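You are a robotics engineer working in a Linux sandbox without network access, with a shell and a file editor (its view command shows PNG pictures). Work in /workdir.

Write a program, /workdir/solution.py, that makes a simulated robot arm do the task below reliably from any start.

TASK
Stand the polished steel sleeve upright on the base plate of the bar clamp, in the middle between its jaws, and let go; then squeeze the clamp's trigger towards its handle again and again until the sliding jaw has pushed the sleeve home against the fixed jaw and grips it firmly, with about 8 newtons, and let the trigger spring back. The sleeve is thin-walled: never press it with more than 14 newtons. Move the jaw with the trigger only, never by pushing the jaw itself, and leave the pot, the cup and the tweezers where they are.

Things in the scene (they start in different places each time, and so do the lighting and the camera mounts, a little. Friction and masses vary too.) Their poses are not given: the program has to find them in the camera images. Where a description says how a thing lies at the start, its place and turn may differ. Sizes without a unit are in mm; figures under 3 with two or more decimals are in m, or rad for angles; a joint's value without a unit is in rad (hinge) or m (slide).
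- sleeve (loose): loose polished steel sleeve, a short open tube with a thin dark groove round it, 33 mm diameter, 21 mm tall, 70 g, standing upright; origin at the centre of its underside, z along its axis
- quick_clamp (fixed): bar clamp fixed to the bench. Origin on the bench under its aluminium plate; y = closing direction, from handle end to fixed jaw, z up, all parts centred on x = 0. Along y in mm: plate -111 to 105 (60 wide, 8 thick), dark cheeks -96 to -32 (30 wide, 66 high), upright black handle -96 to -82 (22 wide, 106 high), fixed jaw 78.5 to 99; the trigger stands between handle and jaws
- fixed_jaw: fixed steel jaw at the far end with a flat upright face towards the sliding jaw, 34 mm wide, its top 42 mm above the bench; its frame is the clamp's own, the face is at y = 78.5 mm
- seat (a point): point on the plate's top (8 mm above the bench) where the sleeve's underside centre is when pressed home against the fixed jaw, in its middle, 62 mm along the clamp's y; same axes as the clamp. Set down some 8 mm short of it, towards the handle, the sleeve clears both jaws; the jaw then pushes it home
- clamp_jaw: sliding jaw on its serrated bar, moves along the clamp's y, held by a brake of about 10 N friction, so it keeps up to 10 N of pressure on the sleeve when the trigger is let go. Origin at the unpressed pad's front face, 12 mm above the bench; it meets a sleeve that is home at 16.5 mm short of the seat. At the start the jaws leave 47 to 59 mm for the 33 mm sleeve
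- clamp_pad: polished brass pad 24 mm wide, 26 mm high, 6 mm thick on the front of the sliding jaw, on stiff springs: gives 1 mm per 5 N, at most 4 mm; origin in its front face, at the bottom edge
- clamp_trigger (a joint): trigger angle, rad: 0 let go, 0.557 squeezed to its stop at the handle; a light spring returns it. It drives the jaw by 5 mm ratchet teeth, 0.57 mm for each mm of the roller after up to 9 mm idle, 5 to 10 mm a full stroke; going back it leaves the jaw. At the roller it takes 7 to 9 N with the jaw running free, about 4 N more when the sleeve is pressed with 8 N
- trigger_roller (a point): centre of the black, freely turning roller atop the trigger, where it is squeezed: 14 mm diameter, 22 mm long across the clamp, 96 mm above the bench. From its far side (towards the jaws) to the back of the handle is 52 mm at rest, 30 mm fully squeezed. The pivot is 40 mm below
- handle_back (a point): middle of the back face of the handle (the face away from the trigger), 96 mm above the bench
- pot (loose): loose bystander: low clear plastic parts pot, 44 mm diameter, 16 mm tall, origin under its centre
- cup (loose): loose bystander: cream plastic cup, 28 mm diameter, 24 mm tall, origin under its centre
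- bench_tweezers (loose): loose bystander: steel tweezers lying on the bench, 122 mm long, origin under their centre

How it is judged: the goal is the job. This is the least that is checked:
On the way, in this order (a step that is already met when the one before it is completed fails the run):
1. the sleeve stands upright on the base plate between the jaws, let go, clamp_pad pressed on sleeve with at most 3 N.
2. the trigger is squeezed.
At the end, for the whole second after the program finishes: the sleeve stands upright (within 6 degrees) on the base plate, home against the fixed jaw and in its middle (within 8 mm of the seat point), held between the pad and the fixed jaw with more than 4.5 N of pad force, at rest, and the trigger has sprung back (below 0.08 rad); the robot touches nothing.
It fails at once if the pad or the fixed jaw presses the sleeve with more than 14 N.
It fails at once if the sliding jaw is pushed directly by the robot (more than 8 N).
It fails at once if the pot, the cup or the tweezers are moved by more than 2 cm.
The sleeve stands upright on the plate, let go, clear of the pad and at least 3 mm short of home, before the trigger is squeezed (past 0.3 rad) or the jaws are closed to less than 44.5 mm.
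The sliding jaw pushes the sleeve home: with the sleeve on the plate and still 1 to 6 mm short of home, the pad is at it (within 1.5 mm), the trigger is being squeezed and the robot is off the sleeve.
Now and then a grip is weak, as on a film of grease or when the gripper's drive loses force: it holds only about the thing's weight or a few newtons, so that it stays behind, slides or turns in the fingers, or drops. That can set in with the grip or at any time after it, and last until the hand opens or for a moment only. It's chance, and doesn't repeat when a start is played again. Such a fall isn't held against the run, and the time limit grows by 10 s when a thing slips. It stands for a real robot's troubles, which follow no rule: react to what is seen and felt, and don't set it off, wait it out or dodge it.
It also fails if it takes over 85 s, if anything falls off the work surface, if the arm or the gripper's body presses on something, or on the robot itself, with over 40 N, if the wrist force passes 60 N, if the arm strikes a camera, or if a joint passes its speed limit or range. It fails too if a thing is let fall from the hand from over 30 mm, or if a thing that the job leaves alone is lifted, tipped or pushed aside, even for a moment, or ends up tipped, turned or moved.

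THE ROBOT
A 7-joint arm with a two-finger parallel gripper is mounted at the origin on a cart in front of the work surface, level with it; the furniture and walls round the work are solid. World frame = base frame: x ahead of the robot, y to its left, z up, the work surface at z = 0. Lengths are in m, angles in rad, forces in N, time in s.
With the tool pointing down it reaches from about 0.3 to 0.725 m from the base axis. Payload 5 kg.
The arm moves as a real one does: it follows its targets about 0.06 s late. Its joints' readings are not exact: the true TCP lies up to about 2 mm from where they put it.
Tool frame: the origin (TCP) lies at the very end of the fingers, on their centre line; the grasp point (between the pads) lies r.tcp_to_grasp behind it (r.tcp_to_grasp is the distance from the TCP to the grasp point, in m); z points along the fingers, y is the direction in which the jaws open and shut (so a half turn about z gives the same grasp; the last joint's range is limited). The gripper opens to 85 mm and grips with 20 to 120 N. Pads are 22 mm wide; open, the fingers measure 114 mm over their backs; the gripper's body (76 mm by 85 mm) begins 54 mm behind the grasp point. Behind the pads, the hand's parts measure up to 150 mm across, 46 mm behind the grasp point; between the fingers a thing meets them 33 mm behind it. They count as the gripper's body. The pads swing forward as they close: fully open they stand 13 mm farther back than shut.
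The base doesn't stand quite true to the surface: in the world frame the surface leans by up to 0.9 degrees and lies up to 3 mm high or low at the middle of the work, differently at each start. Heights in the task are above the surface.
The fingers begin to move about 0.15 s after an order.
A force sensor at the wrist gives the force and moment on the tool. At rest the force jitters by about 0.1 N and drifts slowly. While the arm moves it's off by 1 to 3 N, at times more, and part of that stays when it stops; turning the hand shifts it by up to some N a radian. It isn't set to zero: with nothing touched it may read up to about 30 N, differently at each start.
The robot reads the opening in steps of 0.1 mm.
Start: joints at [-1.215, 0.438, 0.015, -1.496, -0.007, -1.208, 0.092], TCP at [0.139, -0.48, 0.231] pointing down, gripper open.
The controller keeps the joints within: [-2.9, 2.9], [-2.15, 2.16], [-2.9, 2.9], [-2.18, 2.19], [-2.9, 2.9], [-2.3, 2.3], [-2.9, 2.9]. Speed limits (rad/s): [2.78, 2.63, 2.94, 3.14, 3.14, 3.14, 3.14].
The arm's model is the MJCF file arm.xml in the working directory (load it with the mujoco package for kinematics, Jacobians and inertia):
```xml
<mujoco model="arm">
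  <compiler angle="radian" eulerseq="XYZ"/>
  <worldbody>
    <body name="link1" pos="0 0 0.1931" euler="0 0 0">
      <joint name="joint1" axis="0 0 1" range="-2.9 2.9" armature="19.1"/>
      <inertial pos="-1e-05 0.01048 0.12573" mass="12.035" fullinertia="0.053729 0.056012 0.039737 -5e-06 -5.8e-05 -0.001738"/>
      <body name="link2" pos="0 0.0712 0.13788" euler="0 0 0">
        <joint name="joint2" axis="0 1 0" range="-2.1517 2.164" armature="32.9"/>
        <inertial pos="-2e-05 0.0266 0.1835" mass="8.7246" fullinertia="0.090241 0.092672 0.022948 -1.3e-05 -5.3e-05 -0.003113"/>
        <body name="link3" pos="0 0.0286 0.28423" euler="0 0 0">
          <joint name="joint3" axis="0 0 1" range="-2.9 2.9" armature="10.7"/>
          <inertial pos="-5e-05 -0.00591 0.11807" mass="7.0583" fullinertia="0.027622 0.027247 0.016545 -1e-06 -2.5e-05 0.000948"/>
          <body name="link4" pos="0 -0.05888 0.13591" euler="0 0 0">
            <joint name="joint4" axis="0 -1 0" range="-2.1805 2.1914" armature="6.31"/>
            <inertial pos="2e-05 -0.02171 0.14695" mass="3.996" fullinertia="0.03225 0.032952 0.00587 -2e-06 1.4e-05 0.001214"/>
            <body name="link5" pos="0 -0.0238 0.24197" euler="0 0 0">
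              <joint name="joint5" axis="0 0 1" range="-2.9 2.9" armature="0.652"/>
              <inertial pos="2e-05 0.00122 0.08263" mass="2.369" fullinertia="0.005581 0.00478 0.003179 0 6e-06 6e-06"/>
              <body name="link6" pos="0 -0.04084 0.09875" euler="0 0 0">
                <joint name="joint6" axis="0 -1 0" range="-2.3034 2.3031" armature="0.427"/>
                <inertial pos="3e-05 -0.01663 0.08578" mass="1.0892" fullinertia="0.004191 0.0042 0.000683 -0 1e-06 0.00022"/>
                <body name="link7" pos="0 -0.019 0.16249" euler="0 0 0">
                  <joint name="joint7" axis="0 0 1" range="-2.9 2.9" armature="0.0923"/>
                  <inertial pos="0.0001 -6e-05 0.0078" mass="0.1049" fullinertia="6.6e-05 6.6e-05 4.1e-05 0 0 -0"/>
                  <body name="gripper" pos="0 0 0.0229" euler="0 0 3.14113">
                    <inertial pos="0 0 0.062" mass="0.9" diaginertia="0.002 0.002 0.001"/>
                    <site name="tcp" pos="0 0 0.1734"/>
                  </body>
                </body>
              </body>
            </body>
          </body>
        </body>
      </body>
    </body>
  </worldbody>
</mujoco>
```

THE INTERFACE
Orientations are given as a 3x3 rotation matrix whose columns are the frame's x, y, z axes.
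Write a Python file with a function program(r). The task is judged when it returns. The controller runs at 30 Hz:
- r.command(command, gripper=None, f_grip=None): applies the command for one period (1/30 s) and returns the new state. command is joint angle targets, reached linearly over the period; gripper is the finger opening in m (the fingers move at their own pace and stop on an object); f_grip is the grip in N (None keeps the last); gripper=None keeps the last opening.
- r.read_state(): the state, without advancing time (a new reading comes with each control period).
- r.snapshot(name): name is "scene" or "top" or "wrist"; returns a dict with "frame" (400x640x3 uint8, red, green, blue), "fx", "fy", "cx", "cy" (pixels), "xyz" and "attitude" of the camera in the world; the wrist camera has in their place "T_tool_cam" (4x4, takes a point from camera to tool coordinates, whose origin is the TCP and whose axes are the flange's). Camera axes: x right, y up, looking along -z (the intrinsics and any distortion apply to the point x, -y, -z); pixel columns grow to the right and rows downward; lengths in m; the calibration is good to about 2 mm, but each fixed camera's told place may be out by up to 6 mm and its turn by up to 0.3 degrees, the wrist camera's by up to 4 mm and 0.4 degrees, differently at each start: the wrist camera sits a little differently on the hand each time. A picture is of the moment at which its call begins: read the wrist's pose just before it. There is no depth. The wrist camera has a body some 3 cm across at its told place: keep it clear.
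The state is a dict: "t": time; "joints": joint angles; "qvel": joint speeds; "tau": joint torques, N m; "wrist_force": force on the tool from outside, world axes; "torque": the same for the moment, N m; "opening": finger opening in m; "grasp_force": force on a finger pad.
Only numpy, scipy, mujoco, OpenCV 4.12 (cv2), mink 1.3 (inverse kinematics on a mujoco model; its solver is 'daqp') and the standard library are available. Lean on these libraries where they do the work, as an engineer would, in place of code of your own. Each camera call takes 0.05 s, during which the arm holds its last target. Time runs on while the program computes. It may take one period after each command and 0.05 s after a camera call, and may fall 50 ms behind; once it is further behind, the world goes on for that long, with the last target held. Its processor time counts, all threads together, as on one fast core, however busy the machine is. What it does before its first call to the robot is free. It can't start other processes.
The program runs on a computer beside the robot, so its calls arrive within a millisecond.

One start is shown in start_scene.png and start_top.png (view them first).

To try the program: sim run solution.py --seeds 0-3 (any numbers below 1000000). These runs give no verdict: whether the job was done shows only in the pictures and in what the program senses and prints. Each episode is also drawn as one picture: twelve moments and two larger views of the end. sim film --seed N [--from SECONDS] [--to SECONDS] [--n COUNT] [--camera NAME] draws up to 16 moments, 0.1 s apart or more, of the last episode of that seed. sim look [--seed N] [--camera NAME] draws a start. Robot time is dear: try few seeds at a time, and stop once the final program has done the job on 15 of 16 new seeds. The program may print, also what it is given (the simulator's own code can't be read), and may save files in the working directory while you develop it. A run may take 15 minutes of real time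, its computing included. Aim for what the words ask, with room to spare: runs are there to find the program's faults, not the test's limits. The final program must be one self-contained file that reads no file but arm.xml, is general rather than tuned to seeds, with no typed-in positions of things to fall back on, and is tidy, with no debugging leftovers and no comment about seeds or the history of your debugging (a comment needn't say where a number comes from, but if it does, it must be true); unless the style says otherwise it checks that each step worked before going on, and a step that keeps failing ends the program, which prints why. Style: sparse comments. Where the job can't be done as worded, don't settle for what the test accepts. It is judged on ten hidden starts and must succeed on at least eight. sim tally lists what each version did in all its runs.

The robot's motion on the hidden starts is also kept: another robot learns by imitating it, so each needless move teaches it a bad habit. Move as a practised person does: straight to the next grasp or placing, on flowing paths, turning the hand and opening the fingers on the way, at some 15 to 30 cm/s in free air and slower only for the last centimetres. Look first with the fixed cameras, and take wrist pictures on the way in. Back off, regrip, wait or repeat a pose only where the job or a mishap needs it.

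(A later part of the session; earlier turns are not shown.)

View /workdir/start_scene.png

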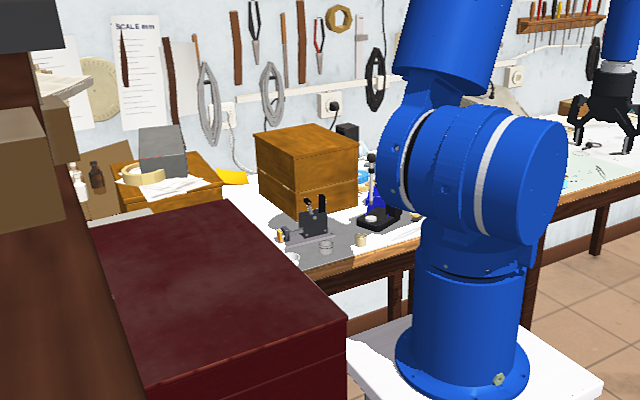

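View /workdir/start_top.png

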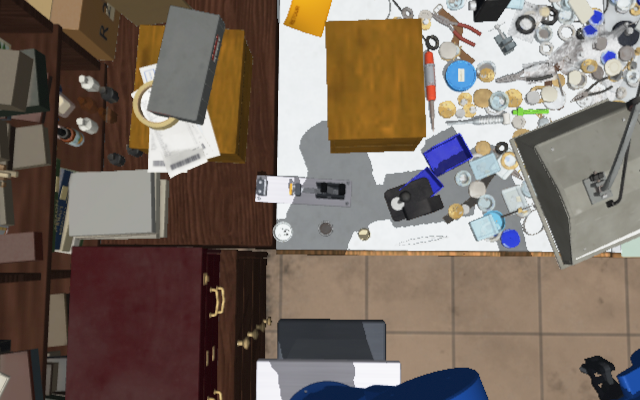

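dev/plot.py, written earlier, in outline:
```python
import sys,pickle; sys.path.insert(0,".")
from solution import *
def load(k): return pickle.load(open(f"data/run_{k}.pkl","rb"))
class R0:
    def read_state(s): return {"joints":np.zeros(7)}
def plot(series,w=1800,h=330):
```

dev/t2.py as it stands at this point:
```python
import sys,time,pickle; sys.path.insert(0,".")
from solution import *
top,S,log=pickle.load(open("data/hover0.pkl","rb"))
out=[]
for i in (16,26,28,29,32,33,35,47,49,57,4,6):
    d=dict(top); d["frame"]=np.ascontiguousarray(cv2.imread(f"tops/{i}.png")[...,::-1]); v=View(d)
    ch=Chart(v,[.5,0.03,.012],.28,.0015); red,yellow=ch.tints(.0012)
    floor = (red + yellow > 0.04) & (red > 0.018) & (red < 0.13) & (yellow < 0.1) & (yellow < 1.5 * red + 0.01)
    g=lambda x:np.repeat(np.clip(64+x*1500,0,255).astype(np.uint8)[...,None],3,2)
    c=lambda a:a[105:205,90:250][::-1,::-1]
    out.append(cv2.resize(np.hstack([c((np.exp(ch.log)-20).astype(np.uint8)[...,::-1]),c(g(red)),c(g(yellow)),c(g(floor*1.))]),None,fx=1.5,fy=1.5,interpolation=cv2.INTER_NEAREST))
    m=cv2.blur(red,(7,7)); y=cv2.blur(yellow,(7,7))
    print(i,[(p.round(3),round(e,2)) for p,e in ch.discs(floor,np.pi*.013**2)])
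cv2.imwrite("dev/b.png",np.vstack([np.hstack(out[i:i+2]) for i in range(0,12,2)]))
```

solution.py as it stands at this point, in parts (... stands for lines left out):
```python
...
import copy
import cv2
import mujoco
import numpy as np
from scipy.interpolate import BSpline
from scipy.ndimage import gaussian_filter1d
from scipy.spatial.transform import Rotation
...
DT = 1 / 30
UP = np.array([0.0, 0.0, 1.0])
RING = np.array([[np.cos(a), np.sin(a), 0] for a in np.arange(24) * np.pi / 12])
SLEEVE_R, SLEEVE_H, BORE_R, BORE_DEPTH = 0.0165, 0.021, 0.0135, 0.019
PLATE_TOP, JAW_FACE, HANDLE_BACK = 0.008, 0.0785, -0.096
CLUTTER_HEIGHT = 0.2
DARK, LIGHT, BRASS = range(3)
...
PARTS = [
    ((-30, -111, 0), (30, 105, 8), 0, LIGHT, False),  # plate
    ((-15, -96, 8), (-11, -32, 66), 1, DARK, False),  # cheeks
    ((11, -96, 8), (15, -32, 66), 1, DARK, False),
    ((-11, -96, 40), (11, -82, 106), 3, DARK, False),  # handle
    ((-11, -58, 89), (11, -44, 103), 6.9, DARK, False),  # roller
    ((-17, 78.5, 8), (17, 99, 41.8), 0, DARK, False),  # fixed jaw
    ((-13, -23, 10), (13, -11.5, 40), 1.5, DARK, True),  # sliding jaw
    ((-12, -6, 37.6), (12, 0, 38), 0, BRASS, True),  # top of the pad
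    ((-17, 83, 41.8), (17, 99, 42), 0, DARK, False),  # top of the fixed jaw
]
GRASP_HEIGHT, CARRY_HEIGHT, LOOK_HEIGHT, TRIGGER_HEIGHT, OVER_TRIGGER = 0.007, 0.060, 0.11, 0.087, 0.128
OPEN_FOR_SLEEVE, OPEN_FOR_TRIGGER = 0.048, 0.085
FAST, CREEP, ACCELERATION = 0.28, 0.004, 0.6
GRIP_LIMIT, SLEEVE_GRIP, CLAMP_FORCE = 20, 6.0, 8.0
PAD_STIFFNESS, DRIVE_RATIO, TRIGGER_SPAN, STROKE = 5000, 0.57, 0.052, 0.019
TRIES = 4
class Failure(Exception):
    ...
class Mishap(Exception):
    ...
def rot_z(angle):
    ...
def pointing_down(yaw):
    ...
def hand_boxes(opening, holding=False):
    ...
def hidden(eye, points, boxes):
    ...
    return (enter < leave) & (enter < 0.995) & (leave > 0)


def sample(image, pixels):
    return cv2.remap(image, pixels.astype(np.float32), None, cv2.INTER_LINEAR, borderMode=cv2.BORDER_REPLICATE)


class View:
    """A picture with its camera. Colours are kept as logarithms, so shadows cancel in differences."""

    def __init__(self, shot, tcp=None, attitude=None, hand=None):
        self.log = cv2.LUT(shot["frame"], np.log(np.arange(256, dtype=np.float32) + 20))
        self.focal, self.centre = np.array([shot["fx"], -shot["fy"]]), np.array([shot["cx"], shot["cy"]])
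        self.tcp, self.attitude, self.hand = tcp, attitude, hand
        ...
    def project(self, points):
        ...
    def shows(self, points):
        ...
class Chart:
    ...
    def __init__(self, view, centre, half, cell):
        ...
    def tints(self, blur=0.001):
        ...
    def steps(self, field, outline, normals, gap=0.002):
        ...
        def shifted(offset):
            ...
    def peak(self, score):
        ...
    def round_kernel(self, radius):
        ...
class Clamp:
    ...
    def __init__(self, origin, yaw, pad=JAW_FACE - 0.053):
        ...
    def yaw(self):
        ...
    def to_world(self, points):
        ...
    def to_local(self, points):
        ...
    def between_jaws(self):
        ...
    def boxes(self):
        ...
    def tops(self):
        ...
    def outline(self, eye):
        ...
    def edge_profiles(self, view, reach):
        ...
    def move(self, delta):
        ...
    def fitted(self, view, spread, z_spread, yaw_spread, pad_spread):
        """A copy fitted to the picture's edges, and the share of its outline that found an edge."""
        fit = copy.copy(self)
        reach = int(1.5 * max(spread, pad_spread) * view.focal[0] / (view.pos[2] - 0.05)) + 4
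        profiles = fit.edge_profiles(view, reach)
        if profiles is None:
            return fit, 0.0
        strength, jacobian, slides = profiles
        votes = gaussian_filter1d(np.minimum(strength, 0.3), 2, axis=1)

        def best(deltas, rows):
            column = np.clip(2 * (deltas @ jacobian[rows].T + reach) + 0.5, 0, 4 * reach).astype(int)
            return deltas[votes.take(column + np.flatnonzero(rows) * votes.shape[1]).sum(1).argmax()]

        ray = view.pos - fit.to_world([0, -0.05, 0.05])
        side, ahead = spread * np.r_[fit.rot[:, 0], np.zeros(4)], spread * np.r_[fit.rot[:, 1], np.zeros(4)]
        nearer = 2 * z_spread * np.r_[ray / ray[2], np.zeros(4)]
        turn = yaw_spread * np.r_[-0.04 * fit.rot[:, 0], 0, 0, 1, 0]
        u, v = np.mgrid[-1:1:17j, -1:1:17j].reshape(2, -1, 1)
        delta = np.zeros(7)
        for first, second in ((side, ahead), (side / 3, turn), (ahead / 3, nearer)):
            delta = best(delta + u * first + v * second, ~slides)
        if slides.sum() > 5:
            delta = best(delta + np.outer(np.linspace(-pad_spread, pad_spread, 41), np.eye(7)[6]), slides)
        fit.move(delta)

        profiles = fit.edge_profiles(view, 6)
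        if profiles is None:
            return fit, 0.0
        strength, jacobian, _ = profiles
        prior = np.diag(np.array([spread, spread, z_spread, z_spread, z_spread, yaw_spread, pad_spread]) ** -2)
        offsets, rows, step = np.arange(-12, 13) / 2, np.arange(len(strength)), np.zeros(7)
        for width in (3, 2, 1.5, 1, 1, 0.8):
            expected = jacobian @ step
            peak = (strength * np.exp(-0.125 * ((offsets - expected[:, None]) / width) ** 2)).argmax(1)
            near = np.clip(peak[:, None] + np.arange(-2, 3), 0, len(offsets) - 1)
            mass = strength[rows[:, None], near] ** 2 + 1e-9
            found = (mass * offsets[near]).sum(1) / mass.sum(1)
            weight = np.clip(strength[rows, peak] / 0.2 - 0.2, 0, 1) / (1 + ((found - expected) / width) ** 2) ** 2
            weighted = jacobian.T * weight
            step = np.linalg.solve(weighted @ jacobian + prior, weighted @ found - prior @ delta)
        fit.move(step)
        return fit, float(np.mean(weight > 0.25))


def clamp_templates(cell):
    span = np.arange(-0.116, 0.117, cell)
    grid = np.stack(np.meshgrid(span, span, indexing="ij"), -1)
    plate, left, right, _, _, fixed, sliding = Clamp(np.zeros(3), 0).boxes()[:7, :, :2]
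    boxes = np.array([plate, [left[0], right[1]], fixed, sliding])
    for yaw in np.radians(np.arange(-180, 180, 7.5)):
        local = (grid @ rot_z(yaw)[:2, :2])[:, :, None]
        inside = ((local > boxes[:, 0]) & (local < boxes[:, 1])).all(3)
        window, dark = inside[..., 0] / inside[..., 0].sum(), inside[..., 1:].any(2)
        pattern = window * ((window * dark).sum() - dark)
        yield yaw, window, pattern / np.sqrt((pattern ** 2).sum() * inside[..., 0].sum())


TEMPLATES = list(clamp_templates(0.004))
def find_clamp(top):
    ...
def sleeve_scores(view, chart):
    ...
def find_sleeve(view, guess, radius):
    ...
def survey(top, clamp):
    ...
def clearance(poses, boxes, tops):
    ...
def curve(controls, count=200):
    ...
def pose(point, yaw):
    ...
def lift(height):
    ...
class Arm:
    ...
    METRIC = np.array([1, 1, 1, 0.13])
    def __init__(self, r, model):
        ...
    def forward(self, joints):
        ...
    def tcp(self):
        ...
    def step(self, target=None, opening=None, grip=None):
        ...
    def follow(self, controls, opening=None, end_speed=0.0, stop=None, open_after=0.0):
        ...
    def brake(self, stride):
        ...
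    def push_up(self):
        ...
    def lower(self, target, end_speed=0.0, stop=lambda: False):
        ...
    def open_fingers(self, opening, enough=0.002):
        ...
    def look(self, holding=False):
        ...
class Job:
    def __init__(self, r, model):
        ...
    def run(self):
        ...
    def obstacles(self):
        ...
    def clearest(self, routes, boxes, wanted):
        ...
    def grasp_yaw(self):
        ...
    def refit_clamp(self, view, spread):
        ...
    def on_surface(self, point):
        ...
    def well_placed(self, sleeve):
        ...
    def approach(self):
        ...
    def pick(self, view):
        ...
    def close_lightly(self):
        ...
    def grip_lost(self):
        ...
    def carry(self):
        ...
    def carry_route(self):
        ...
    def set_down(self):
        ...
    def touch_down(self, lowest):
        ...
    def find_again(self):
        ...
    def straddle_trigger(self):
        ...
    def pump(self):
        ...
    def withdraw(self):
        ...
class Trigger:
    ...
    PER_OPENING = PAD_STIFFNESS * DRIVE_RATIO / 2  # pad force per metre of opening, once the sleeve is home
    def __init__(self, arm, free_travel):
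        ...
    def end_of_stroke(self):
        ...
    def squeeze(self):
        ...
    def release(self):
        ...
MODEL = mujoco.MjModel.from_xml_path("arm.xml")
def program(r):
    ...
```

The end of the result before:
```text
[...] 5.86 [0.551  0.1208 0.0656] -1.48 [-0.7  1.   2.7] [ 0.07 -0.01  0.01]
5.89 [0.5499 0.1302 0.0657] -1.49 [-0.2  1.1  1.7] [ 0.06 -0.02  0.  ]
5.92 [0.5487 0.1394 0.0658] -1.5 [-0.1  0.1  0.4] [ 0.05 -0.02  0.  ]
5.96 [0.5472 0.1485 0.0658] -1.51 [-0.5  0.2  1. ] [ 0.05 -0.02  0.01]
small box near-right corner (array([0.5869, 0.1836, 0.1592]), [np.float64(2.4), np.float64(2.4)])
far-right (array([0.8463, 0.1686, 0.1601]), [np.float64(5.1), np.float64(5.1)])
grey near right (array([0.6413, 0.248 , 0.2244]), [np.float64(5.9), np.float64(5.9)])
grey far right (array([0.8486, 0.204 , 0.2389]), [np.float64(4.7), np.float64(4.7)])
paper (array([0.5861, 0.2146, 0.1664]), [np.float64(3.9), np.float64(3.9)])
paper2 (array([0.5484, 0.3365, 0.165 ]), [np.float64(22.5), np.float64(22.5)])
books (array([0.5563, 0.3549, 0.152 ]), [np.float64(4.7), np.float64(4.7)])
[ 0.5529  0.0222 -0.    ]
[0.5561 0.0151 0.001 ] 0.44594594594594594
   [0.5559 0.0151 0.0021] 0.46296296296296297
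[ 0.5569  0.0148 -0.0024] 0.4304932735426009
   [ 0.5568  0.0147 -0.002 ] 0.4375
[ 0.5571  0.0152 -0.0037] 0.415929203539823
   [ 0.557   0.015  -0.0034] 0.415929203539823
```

```bash
cd /workdir; python - <<'E'
s=open("solution.py").read()
s=s.replace("[spread, spread, z_spread, z_spread, z_spread, yaw_spread, pad_spread]","[spread, spread, z_spread, 2 * z_spread, 2 * z_spread, yaw_spread, pad_spread]")
open("solution.py","w").write(s)
E
cat > dev/refit.py <<'E'
import sys,glob; sys.path.insert(0,"dev")
from plot import *
np.set_printoptions(suppress=True,precision=1)
def view(s,hold=False): return View(s[2],*ARM.forward(s[1]["joints"]),hand_boxes(s[1]["opening"],hold))
out=[]
for f in sorted(glob.glob("data/run_*.pkl")):
    log,shots=pickle.load(open(f,"rb")); c0=find_clamp(View(shots[0][2])); print(f)
    for i,s in enumerate(shots[1:5]):
        v=view(s,s[1]["opening"]<.035); L=[]
        for z in (0.003,-.003):
            c=copy.copy(c0); c.origin=c0.origin+[0,0,z]; c,su=c.fitted(v,.014,.004,.015,.003)
            L.append(f"{c.origin*1000} {np.degrees(Rotation.from_matrix(c.rot).as_rotvec())} {c.pad*1000:.1f} {su:.2f}")
        print("   ",*L,sep="  |  ")
        if "86722175" in f:
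            k=3; im=cv2.resize((255*(s[2]["frame"][...,::-1]/255.)**.6).astype(np.uint8),None,fx=k,fy=k,interpolation=cv2.INTER_CUBIC)
            P=c.to_world(c.outline(c.to_local(v.pos))[0]); P=P[v.shows(P)]; U=(v.project(P)+.5)*k-.5
            for u in U: cv2.circle(im,tuple(u.round().astype(int).tolist()),1,(0,0,255),-1)
            lo=np.maximum(U.min(0)-20,0).astype(int); hi=(U.max(0)+20).astype(int); im=im[lo[1]:hi[1],lo[0]:hi[0]]
            if im.shape[1]>im.shape[0]: im=np.rot90(im)
            out.append(np.pad(im,((0,1200-im.shape[0]),(0,0),(0,0))))
cv2.imwrite("dev/a.png",np.hstack(out))
E
python dev/refit.py
cat > dev/t2.py <<'E'
import sys,time,pickle; sys.path.insert(0,".")
from solution import *
top,S,log=pickle.load(open("data/hover0.pkl","rb"))
out=[]
for i in (7,14,20,21,25,32,42,48,53,54,55,58,6,30,49,52):
    d=dict(top); d["frame"]=np.ascontiguousarray(cv2.imread(f"tops/{i}.png")[...,::-1]); v=View(d)
    ch=Chart(v,[.52,0.05,.012],.28,.002); red,yellow=ch.tints()
    m=cv2.morphologyEx((yellow>0.6*red+0.05).astype(np.uint8),cv2.MORPH_OPEN,ch.round_kernel(.018))
    im=(255*((np.exp(ch.log)-20).clip(0)/255)**.6).astype(np.uint8)[...,::-1].copy(); cv2.drawContours(im,cv2.findContours(m,1,1)[0],-1,(0,0,255))
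    out.append(cv2.resize(im[::-1,::-1],None,fx=1.4,fy=1.4))
cv2.imwrite("dev/b.png",np.vstack([np.hstack(out[i:i+4]) for i in range(0,16,4)]))
E
python dev/t2.py
```

View /workdir/dev/a.png

View /workdir/dev/b.png

```text
data/run_84269833.pkl
     |  [532.7  62.7   1.4] [  0.9  -0.4 -14.5] 29.9 0.42  |  [532.6  62.4  -0.3] [  0.6  -0.3 -14.4] 29.9 0.39
     |  [530.8  58.6   1.7] [  0.1  -0.4 -14.1] 31.2 0.50  |  [530.7  58.6   0.3] [  0.1  -0.3 -14. ] 31.5 0.49
     |  [530.6  59.6   5.4] [  0.9  -0.4 -14. ] 29.5 0.45  |  [530.5  59.    1.5] [  0.2  -0.3 -14.1] 30.7 0.45
     |  [531.8  61.4  -1.2] [  1.2   0.4 -14.4] 30.7 0.54  |  [531.8  61.5  -1.4] [  1.2   0.3 -14.4] 30.9 0.56
data/run_85053388.pkl
     |  [471.9 154.9  -0.4] [ 0.1  0.  -3.6] 28.3 0.55  |  [470.6 157.   -5.7] [ 0.1 -0.  -3.6] 28.3 0.54
data/run_85673890.pkl
     |  [559.9  55.6   1.6] [ 0.8 -0.1 -4.9] 25.4 0.47  |  [559.8  55.5   1.7] [ 0.8 -0.1 -4.9] 25.4 0.46
     |  [561.9  54.8   3.2] [ 0.1 -0.5 -4.7] 26.2 0.40  |  [561.9  54.8   3. ] [ 0.1 -0.5 -4.8] 26.2 0.40
     |  [561.4  55.    3.6] [ 0.1 -0.3 -4.7] 25.7 0.42  |  [561.4  55.    3.6] [ 0.1 -0.3 -4.8] 25.7 0.43
     |  [558.6  54.2   2.2] [ 0.5  0.2 -4.8] 25.6 0.47  |  [558.6  54.3   2. ] [ 0.5  0.2 -4.8] 25.6 0.48
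data/run_86722175.pkl
     |  [555.8  15.1   2.2] [-0.3  0.1 -8.7] 21.4 0.45  |  [557.   14.9  -3. ] [-0.4 -0.4 -8.8] 21.7 0.43
     |  [555.5  15.7  -4.7] [-0.4  0.  -8.8] 22.1 0.40  |  [555.6  15.7  -5.4] [-0.4 -0.1 -8.9] 22.3 0.45
     |  [552.7  14.2   3.3] [ 0.3  0.2 -9. ] 22.8 0.27  |  [555.4  17.1  -2.6] [ 0.7 -0.4 -8.3] 21.1 0.46
     |  [558.   21.3  -2. ] [ 0.2  0.9 -8.8] 20.0 0.41  |  [558.   21.5  -2.6] [ 0.3  1.1 -8.8] 21.1 0.43
data/run_89682131.pkl
     |  [552.5   2.1   4.9] [-0.5 -0.1 -0.1] 28.3 0.52  |  [555.4   4.9  -3.6] [-0.7 -0.2  0.3] 25.6 0.40
     |  [550.1   2.5  -2.7] [-0.6 -0.1 -0.1] 28.4 0.37  |  [550.4   2.2  -5. ] [-0.8 -0.1 -0.2] 29.0 0.40
     |  [549.5   2.8   4.9] [ 0.  -0.3  0.4] 26.5 0.39  |  [554.   11.6  -9.8] [-0. -0.  1.] 23.3 0.17
     |  [547.7   4.6   2.5] [-0.2  0.5  0.1] 27.2 0.38  |  [547.4   4.4  -0.8] [-0.3  0.2 -0. ] 27.6 0.41
```

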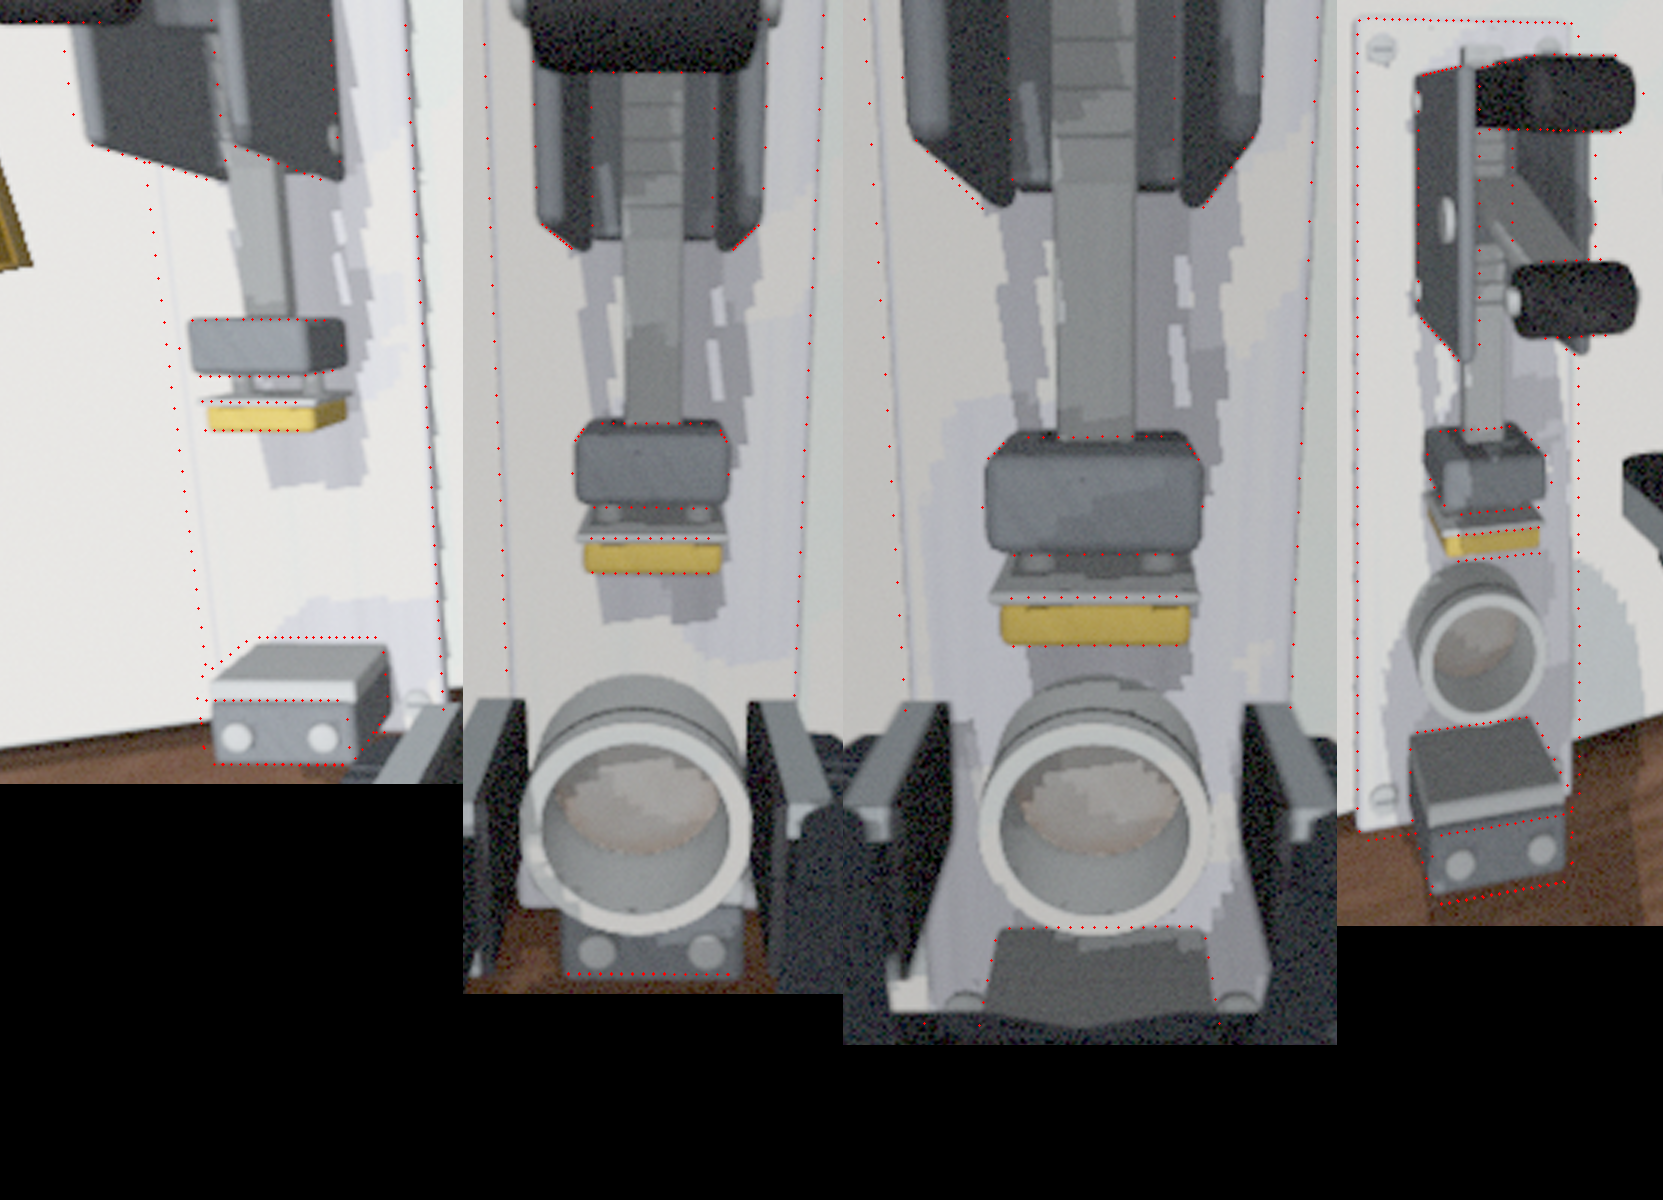

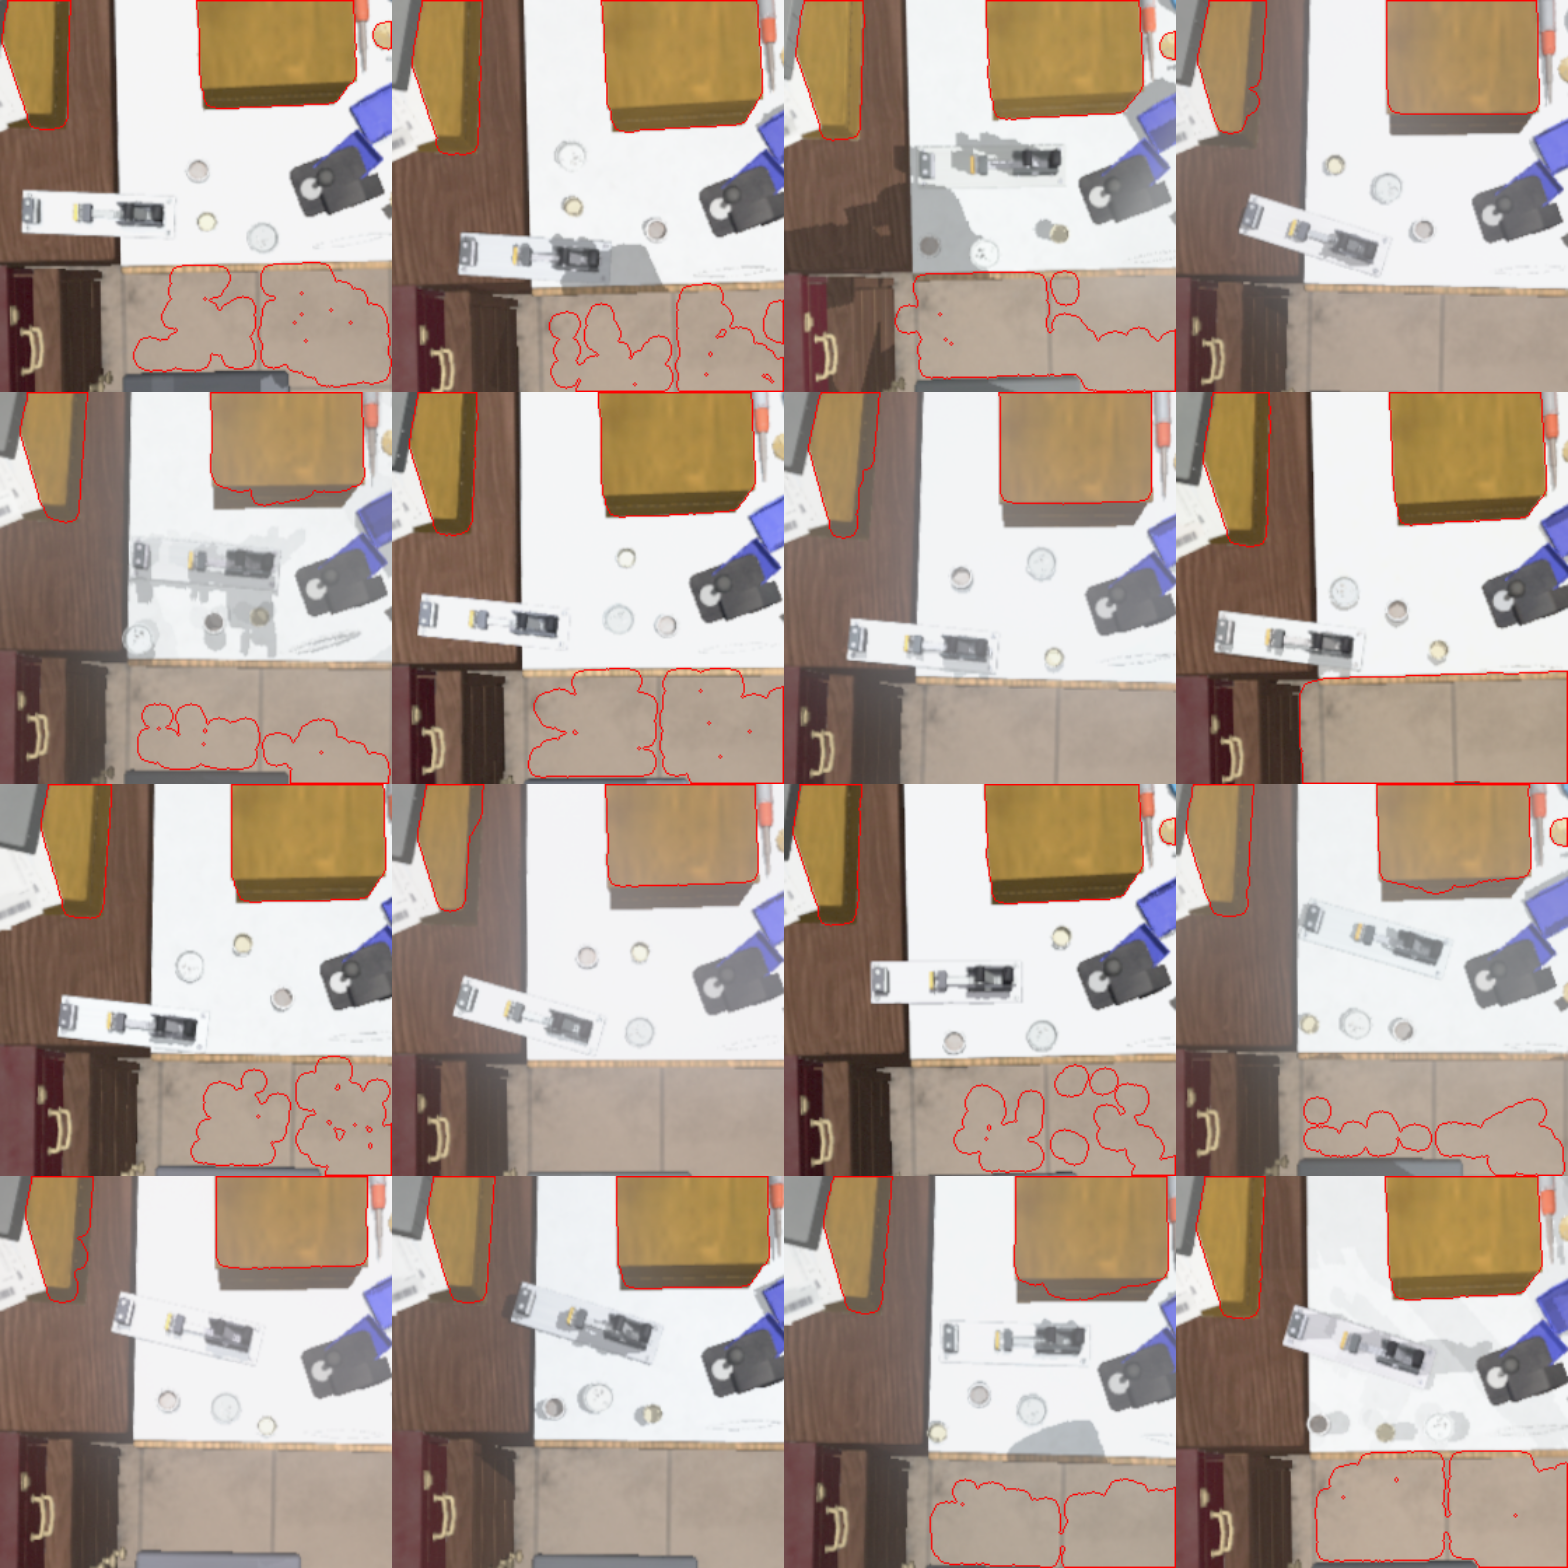

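```bash
cd /workdir; cat > dev/ed.py <<'E'
s=open("solution.py").read()
def rep(a,b):
    global s
    assert s.count(a)==1,(s.count(a),a); s=s.replace(a,b)
def between(a,b,new):
    global s
    i=s.index(a); j=s.index(b,i); s=s[:i]+new+s[j:]
def save(): open("solution.py","w").write(s)
E
python - <<'E'
exec(open("dev/ed.py").read())
between("        fit = copy.copy(self)\n","def clamp_templates",'''        fit = copy.copy(self)
        ray = view.pos - self.to_world([0, -0.02, 0.04])
        side, ahead = np.r_[self.rot[:, 0], np.zeros(4)], np.r_[self.rot[:, 1], np.zeros(4)]
        nearer = 2 * z_spread * np.r_[ray / ray[2], np.zeros(4)]
        turn = yaw_spread * np.r_[-0.04 * self.rot[:, 0], 0, 0, 1, 0]
        slide = pad_spread * np.eye(7)[6]
        coarse = [lattice((spread * side, 17), (spread * ahead, 17)), lattice((spread * side / 3, 9), (turn, 9), (nearer, 3)),
                  lattice((slide, 21))]
        fine = [lattice((0.003 * side, 11), (0.003 * ahead, 11), (nearer, 13 if z_spread > 0.001 else 1)),
                lattice((0.001 * side, 5), (turn / 2, 9)), lattice((slide, 21))]
        moved = np.zeros(7)
        for searches, size, blur in ((coarse, max(spread, pad_spread), 3), (fine, 0.005, 1.2)):
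            reach = int(1.3 * size * view.focal[0] / (view.pos[2] - 0.05)) + 5
            moved += fit.move(moved * 0 if searches is coarse else delta)
            profiles = fit.edge_profiles(view, reach)
            if profiles is None:
                return fit, 0.0
            strength, jacobian, slides = profiles
            votes = gaussian_filter1d(np.tanh(strength / 0.4), blur, axis=1)
            delta = np.zeros(7)
            for search in searches:
                rows = np.flatnonzero(slides | (search is not searches[-1]))
                counted = np.flatnonzero(slides == (search is searches[-1]))
                column = np.clip(2 * ((delta + search) @ jacobian[counted].T + reach) + 0.5, 0, 4 * reach).astype(int)
                tally = votes.take(column + counted * votes.shape[1]).sum(1)
                delta = delta + search[np.argmax(tally - 10 * np.linalg.norm(search, axis=1))]

        prior = np.diag(np.array([spread, spread, z_spread, 2 * z_spread, 2 * z_spread, yaw_spread, pad_spread]) ** -2)
        rows, window = np.arange(len(strength))[:, None], np.arange(-6, 7)
        for width in (1.5, 1.2, 1, 1, 0.8):
            expected = jacobian @ delta
            near = np.clip(np.rint(2 * (expected + reach)).astype(int)[:, None] + window, 2, 4 * reach - 2)
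            peak = near[rows[:, 0], (strength[rows, near] * np.exp(-(window / width) ** 2 / 32)).argmax(1)]
            near = peak[:, None] + window[4:-4]
            mass = strength[rows, near] ** 2 + 1e-9
            found = (mass * near).sum(1) / mass.sum(1) / 2 - reach
            weight = np.clip(strength[rows[:, 0], peak] / 0.2 - 0.2, 0, 1) / (1 + ((found - expected) / width) ** 2) ** 2
            weighted = jacobian.T * weight
            delta = np.linalg.solve(weighted @ jacobian + prior, weighted @ found - prior @ moved)
        fit.move(delta)
        return fit, float(np.mean(weight > 0.25))


''')
rep("        moved = np.zeros(7)\n","        delta = np.zeros(7)\n")
rep("            moved += fit.move(moved * 0 if searches is coarse else delta)\n","            moved, delta = delta, np.zeros(7)\n            fit.move(moved)\n")
rep("axis=1)\n            delta = np.zeros(7)\n","axis=1)\n")
rep("                rows = np.flatnonzero(slides | (search is not searches[-1]))\n","")
rep("class View:",'''def lattice(*axes):
    """All sums of one point from each axis; an axis is (vector, count) and runs from -vector to vector."""
    shares = np.meshgrid(*[np.linspace(-1, 1, count) * (count > 1) for _, count in axes])
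    return sum(np.outer(share, vector) for share, (vector, _) in zip(shares, axes))


class View:''')
save()
E
OMP_NUM_THREADS=1 python dev/refit.py
```

View /workdir/dev/a.png

```text
data/run_84269833.pkl
     |  [532.6  62.2   2. ] [  0.6  -0.2 -14.5] 30.0 0.45  |  [532.4  61.5  -1.3] [  0.2  -0.3 -14.4] 30.0 0.40
     |  [530.6  58.7   0.1] [  0.1  -0.3 -14. ] 31.2 0.49  |  [530.8  58.6  -3.8] [  0.1  -0.3 -14.2] 31.6 0.41
     |  [530.7  59.4   5.9] [  0.8  -0.5 -14.2] 29.6 0.37  |  [530.4  59.1   1.9] [  0.3  -0.2 -14.1] 30.6 0.46
     |  [532.2  60.8  -0.5] [  0.9   0.1 -14.2] 30.6 0.46  |  [531.8  61.1  -0.8] [  1.    0.4 -14.3] 30.7 0.51
data/run_85053388.pkl
     |  [471.9 155.   -0.4] [ 0.1  0.1 -3.5] 28.3 0.54  |  [470.5 157.2  -6. ] [ 0.1  0.  -3.6] 28.3 0.57
data/run_85673890.pkl
     |  [559.9  55.5   1.8] [ 0.7 -0.2 -4.9] 25.3 0.47  |  [559.9  55.6   1.8] [ 0.8 -0.1 -4.9] 25.2 0.48
     |  [562.   54.7   3.8] [-0.1 -0.5 -4.7] 26.0 0.47  |  [562.   54.7   3.1] [-0.  -0.5 -4.7] 26.1 0.40
     |  [561.3  55.4   7. ] [ 0.6 -0.3 -4.6] 24.7 0.43  |  [561.4  54.9   4.4] [ 0.  -0.3 -4.7] 25.5 0.43
     |  [558.6  54.2   2.2] [ 0.5  0.2 -4.8] 25.6 0.48  |  [558.6  54.2   2.3] [ 0.5  0.2 -4.8] 25.5 0.47
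data/run_86722175.pkl
     |  [556.7  14.7  -1.7] [-0.2  0.1 -8.6] 22.0 0.43  |  [556.7  14.7  -1.9] [-0.2 -0.  -8.6] 22.0 0.44
     |  [555.7  15.6  -5.3] [-0.5 -0.1 -8.9] 22.3 0.41  |  [555.6  15.7  -5.7] [-0.3 -0.1 -8.8] 22.4 0.36
     |  [554.9  16.7  -1.1] [ 0.3 -0.1 -8.4] 21.0 0.42  |  [555.   16.5  -0.7] [ 0.1 -0.1 -8.4] 20.9 0.43
     |  [557.7  21.2  -5.4] [-0.   0.9 -8.7] 21.7 0.44  |  [557.6  21.2  -5.7] [-0.   0.9 -8.7] 22.6 0.47
data/run_89682131.pkl
     |  [552.5   2.1   4.8] [-0.5 -0.1 -0.2] 28.2 0.54  |  [552.5   2.1   4.8] [-0.4 -0.2 -0.1] 28.3 0.56
     |  [550.    2.7   1.4] [-0.  -0.5  0.1] 27.8 0.48  |  [549.9   3.1   2.8] [ 0.3 -0.3 -0. ] 27.3 0.42
     |  [550.4   2.6   4.7] [-0.1 -0.2 -0.5] 26.6 0.40  |  [550.3   2.6   5.5] [ 0.1 -0.3 -0.3] 26.5 0.38
     |  [548.    4.7   2.6] [-0.2  0.3  0.2] 25.9 0.43  |  [547.5   4.4  -0.8] [-0.3  0.1 -0. ] 27.5 0.42
```

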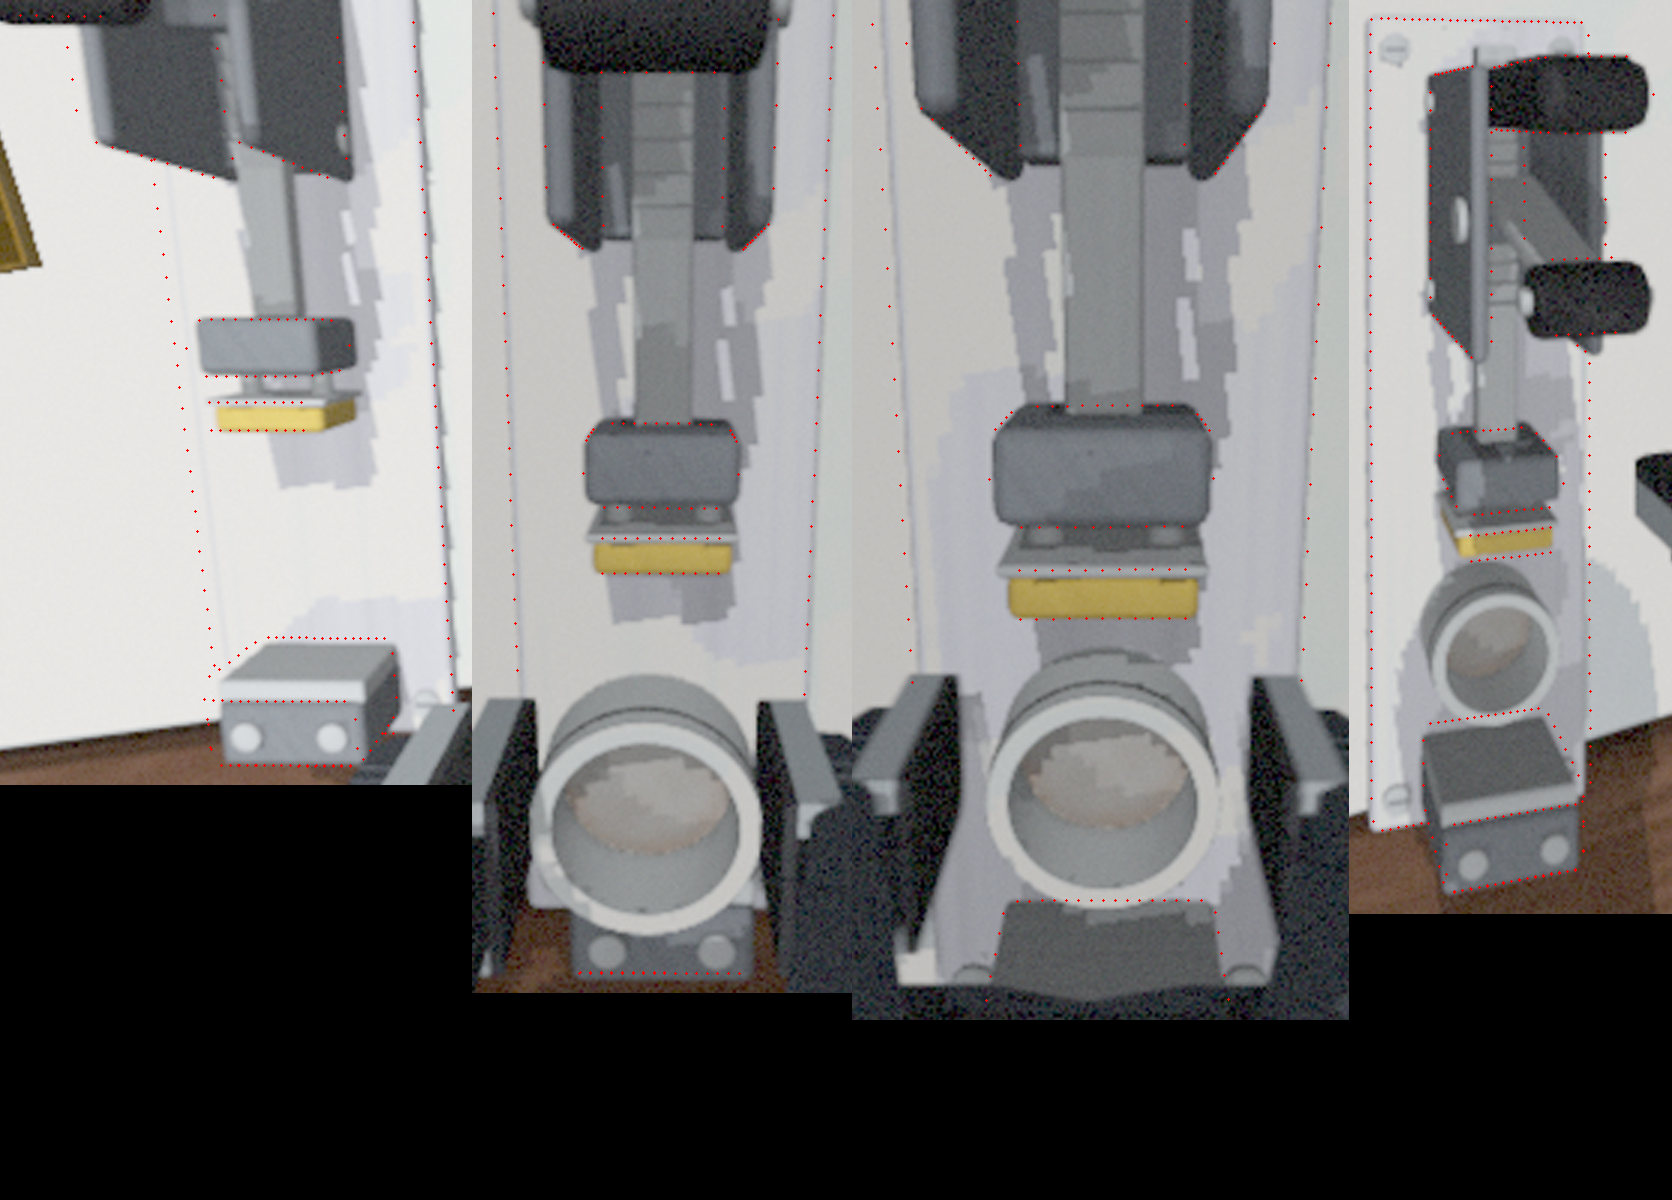

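```bash
cd /workdir; cat > dev/calib.py <<'E'
import sys,glob; sys.path.insert(0,"dev")
from plot import *
import solution as S
np.set_printoptions(suppress=True,precision=1,linewidth=200)
def view(s,hold=False): return View(s[2],*ARM.forward(s[1]["joints"]),hand_boxes(s[1]["opening"],hold))
V=[]
for k,f in enumerate(sorted(glob.glob("data/run_*.pkl"))):
    log,shots=pickle.load(open(f,"rb")); c0=find_clamp(View(shots[0][2]))
    for s in shots[1:5]:
        v=view(s,s[1]["opening"]<.035); c,_=c0.fitted(v,.014,.004,.015,.003); V.append([k,v,c])
top,H,_=pickle.load(open("data/hover0.pkl","rb")); c0=find_clamp(View(top))
for s in H:
    v=View(s,s["p"],s["R"],hand_boxes(s["opening"])); V.append([99,v,c0.fitted(v,.014,.004,.015,.003)[0]])
P0=np.array([[p[0],p[1]] for p in S.PARTS],float); D=np.zeros((len(P0),5))
def apply():
    P=P0.copy(); P[:,0,0]-=D[:,0]; P[:,1,0]+=D[:,0]; P[:,0,1]+=D[:,1]; P[:,1,1]+=D[:,2]; P[:,0,2]+=D[:,3]; P[:,1,2]+=D[:,4]
    P[1,:,0]=-P[2,::-1,0]; P[1,:,1:]=P[2,:,1:]
    for i in (7,8): P[i,0,2]=P[i,1,2]-.2
    P[5,1,2]=P[8,0,2]
    for i in range(len(P)): S.PARTS[i]=(tuple(P[i,0]),tuple(P[i,1]))+S.PARTS[i][2:]
n=len(V)*7+D.size
for it in range(14):
    Hm=np.zeros((n,n)); g=np.zeros(n); width=2.5 if it<5 else 1.5 if it<9 else 1; sup=[]
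    for m,(k,v,c) in enumerate(V):
        loc,nor,parts=c.outline(c.to_local(v.pos)); pts=c.to_world(loc); px=v.project(pts)
        keep=np.unique((px/1.5).astype(int)@[1,4096],return_index=True)[1]; keep=keep[v.shows(pts[keep])]; loc,nor,parts=loc[keep],nor[keep],parts[keep]
        st,J,_=c.edge_profiles(v,6); off=np.arange(-12,13)/2; r=np.arange(len(st))
        pk=(st*np.exp(-.125*(off/width)**2)).argmax(1); near=np.clip(pk[:,None]+np.arange(-2,3),0,24); ms=st[r[:,None],near]**2+1e-9; fd=(ms*off[near]).sum(1)/ms.sum(1)
        w=np.clip(st[r,pk]/.2-.2,0,1)/(1+(fd/width)**2)**2; sup.append(np.mean(w>.25))
        sh=J[:,:3]@c.rot/1000; B=c.boxes()[parts]; hi=np.abs(loc-B[:,1])<np.abs(loc-B[:,0])
        A=np.zeros((len(st),n)); A[:,7*m:7*m+7]=J/1000; pp=np.where(parts==1,2,parts); b=len(V)*7+5*pp
        outer=~np.isin(parts,(1,2))|(np.abs(loc[:,0])>.013)
        A[r,b]=sh[:,0]*np.sign(loc[:,0])*outer; A[r,b+1+hi[:,1]]=sh[:,1]; tp=hi[:,2]|np.isin(parts,(7,8)); A[r,np.where(tp&(parts==5),len(V)*7+44,b+3+tp)]=sh[:,2]
        Hm+=(A.T*w)@A; g+=(A.T*w)@fd
    def prior(idx,co,val,sig):
        a=np.zeros(n); a[idx]=co; global Hm,g; Hm+=np.outer(a,a)/sig**2; g+=-a*val/sig**2
    for i in range(D.size): prior([len(V)*7+i],[1],D.flat[i],.03 if i==7*5+2 else .4)
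    for m,(k,v,c) in enumerate(V):
        rv=Rotation.from_matrix(c.rot).as_rotvec()*1000
        for a in (0,1): prior([7*m+3+a],[1],rv[a],8)
        prior([7*m+6],[1],0,3)
        if m and V[m-1][0]==k:
            d=V[m-1][2]; prior([7*m+2,7*m-5],[1,-1],1000*(c.origin[2]-d.origin[2]),.3); prior([7*m+6,7*m-1],[1,-1],1000*(c.pad-d.pad),.2)
    x=np.linalg.solve(Hm+1e-6*np.eye(n),g)
    for m,(k,v,c) in enumerate(V): c.move(x[7*m:7*m+7]/1000)
    D+=x[len(V)*7:].reshape(D.shape); apply()
for p in S.PARTS: print(np.array(p[0]),np.array(p[1]),p[2])
for (k,v,c),s in zip(V,sup): print(k,c.origin*1000,np.degrees(Rotation.from_matrix(c.rot).as_rotvec()),round(c.pad*1000,1),round(s,2))
E
OMP_NUM_THREADS=1 python dev/calib.py
```

```text
[ -28.7 -109.9    0.8] [ 28.7 104.3   8. ] 0
[-14.8 -95.8   8. ] [-11.2 -32.6  65.8] 1
[ 11.2 -95.8   8. ] [ 14.8 -32.6  65.8] 1
[-10.5 -96.2  39.9] [ 10.5 -82.4 105.4] 3
[-11.  -57.9  89.2] [ 11.  -44.3 103.2] 6.9
[-16.9  79.5   8.8] [16.9 98.9 41.2] 0
[-12.8 -23.4  10.1] [ 12.8 -11.8  39.8] 1.5
[-12.   -5.   37.3] [12.  -0.  37.5] 0
[-16.9  82.2  41.2] [16.9 99.8 41.4] 0
0 [532.3  62.4   1.8] [  0.6  -0.4 -14. ] 30.0 0.85
0 [531.2  59.8   1.8] [  0.3  -0.7 -14. ] 30.0 0.83
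0 [531.1  60.3   1.8] [  0.7  -0.8 -14. ] 29.9 0.77
0 [532.8  60.6   1.6] [  0.7  -0.2 -14.1] 29.9 0.7
1 [471.  154.5  -3.2] [ 0.2 -0.2 -3.2] 28.3 0.68
2 [560.   55.2   3.9] [ 0.6 -0.4 -4.9] 25.0 0.65
2 [562.   55.8   4. ] [ 0.3 -0.5 -4.8] 25.0 0.55
2 [561.5  56.    4. ] [ 0.3 -0.4 -4.8] 25.0 0.62
2 [558.9  54.2   3.9] [ 0.4  0.3 -4.7] 25.0 0.59
3 [555.5  15.7  -2.5] [-0.6 -0.1 -8.8] 21.0 0.67
3 [555.2  16.6  -2.5] [-0.4  0.3 -8.6] 20.9 0.75
3 [554.7  16.8  -2.6] [-0.5  0.3 -8.6] 20.9 0.79
3 [559.   20.5  -2.9] [-0.4  0.5 -8.6] 20.9 0.63
4 [551.9   3.3   1.9] [-0.5 -0.4 -0.1] 27.2 0.63
4 [550.3   3.5   1.9] [-0.1 -0.5 -0.2] 27.0 0.55
4 [550.1   3.3   1.9] [-0.4 -0.5 -0.1] 26.9 0.56
4 [548.5   4.1   1.7] [-0.7 -0.1 -0.1] 26.9 0.55
99 [563.   55.3   4.6] [ 0.3 -0.6 -4.7] 25.3 0.65
99 [562.5  55.5   4.5] [ 0.3 -0.7 -4.9] 25.3 0.67
99 [561.6  55.6   4.4] [ 0.3 -0.8 -4.6] 25.2 0.66
99 [562.4  55.5   4.3] [ 0.2 -0.3 -4.8] 25.1 0.58
99 [562.   55.7   4.1] [ 0.2 -0.4 -4.7] 25.1 0.57
99 [558.9  54.3   4. ] [ 0.5  0.3 -4.8] 25.0 0.59
```

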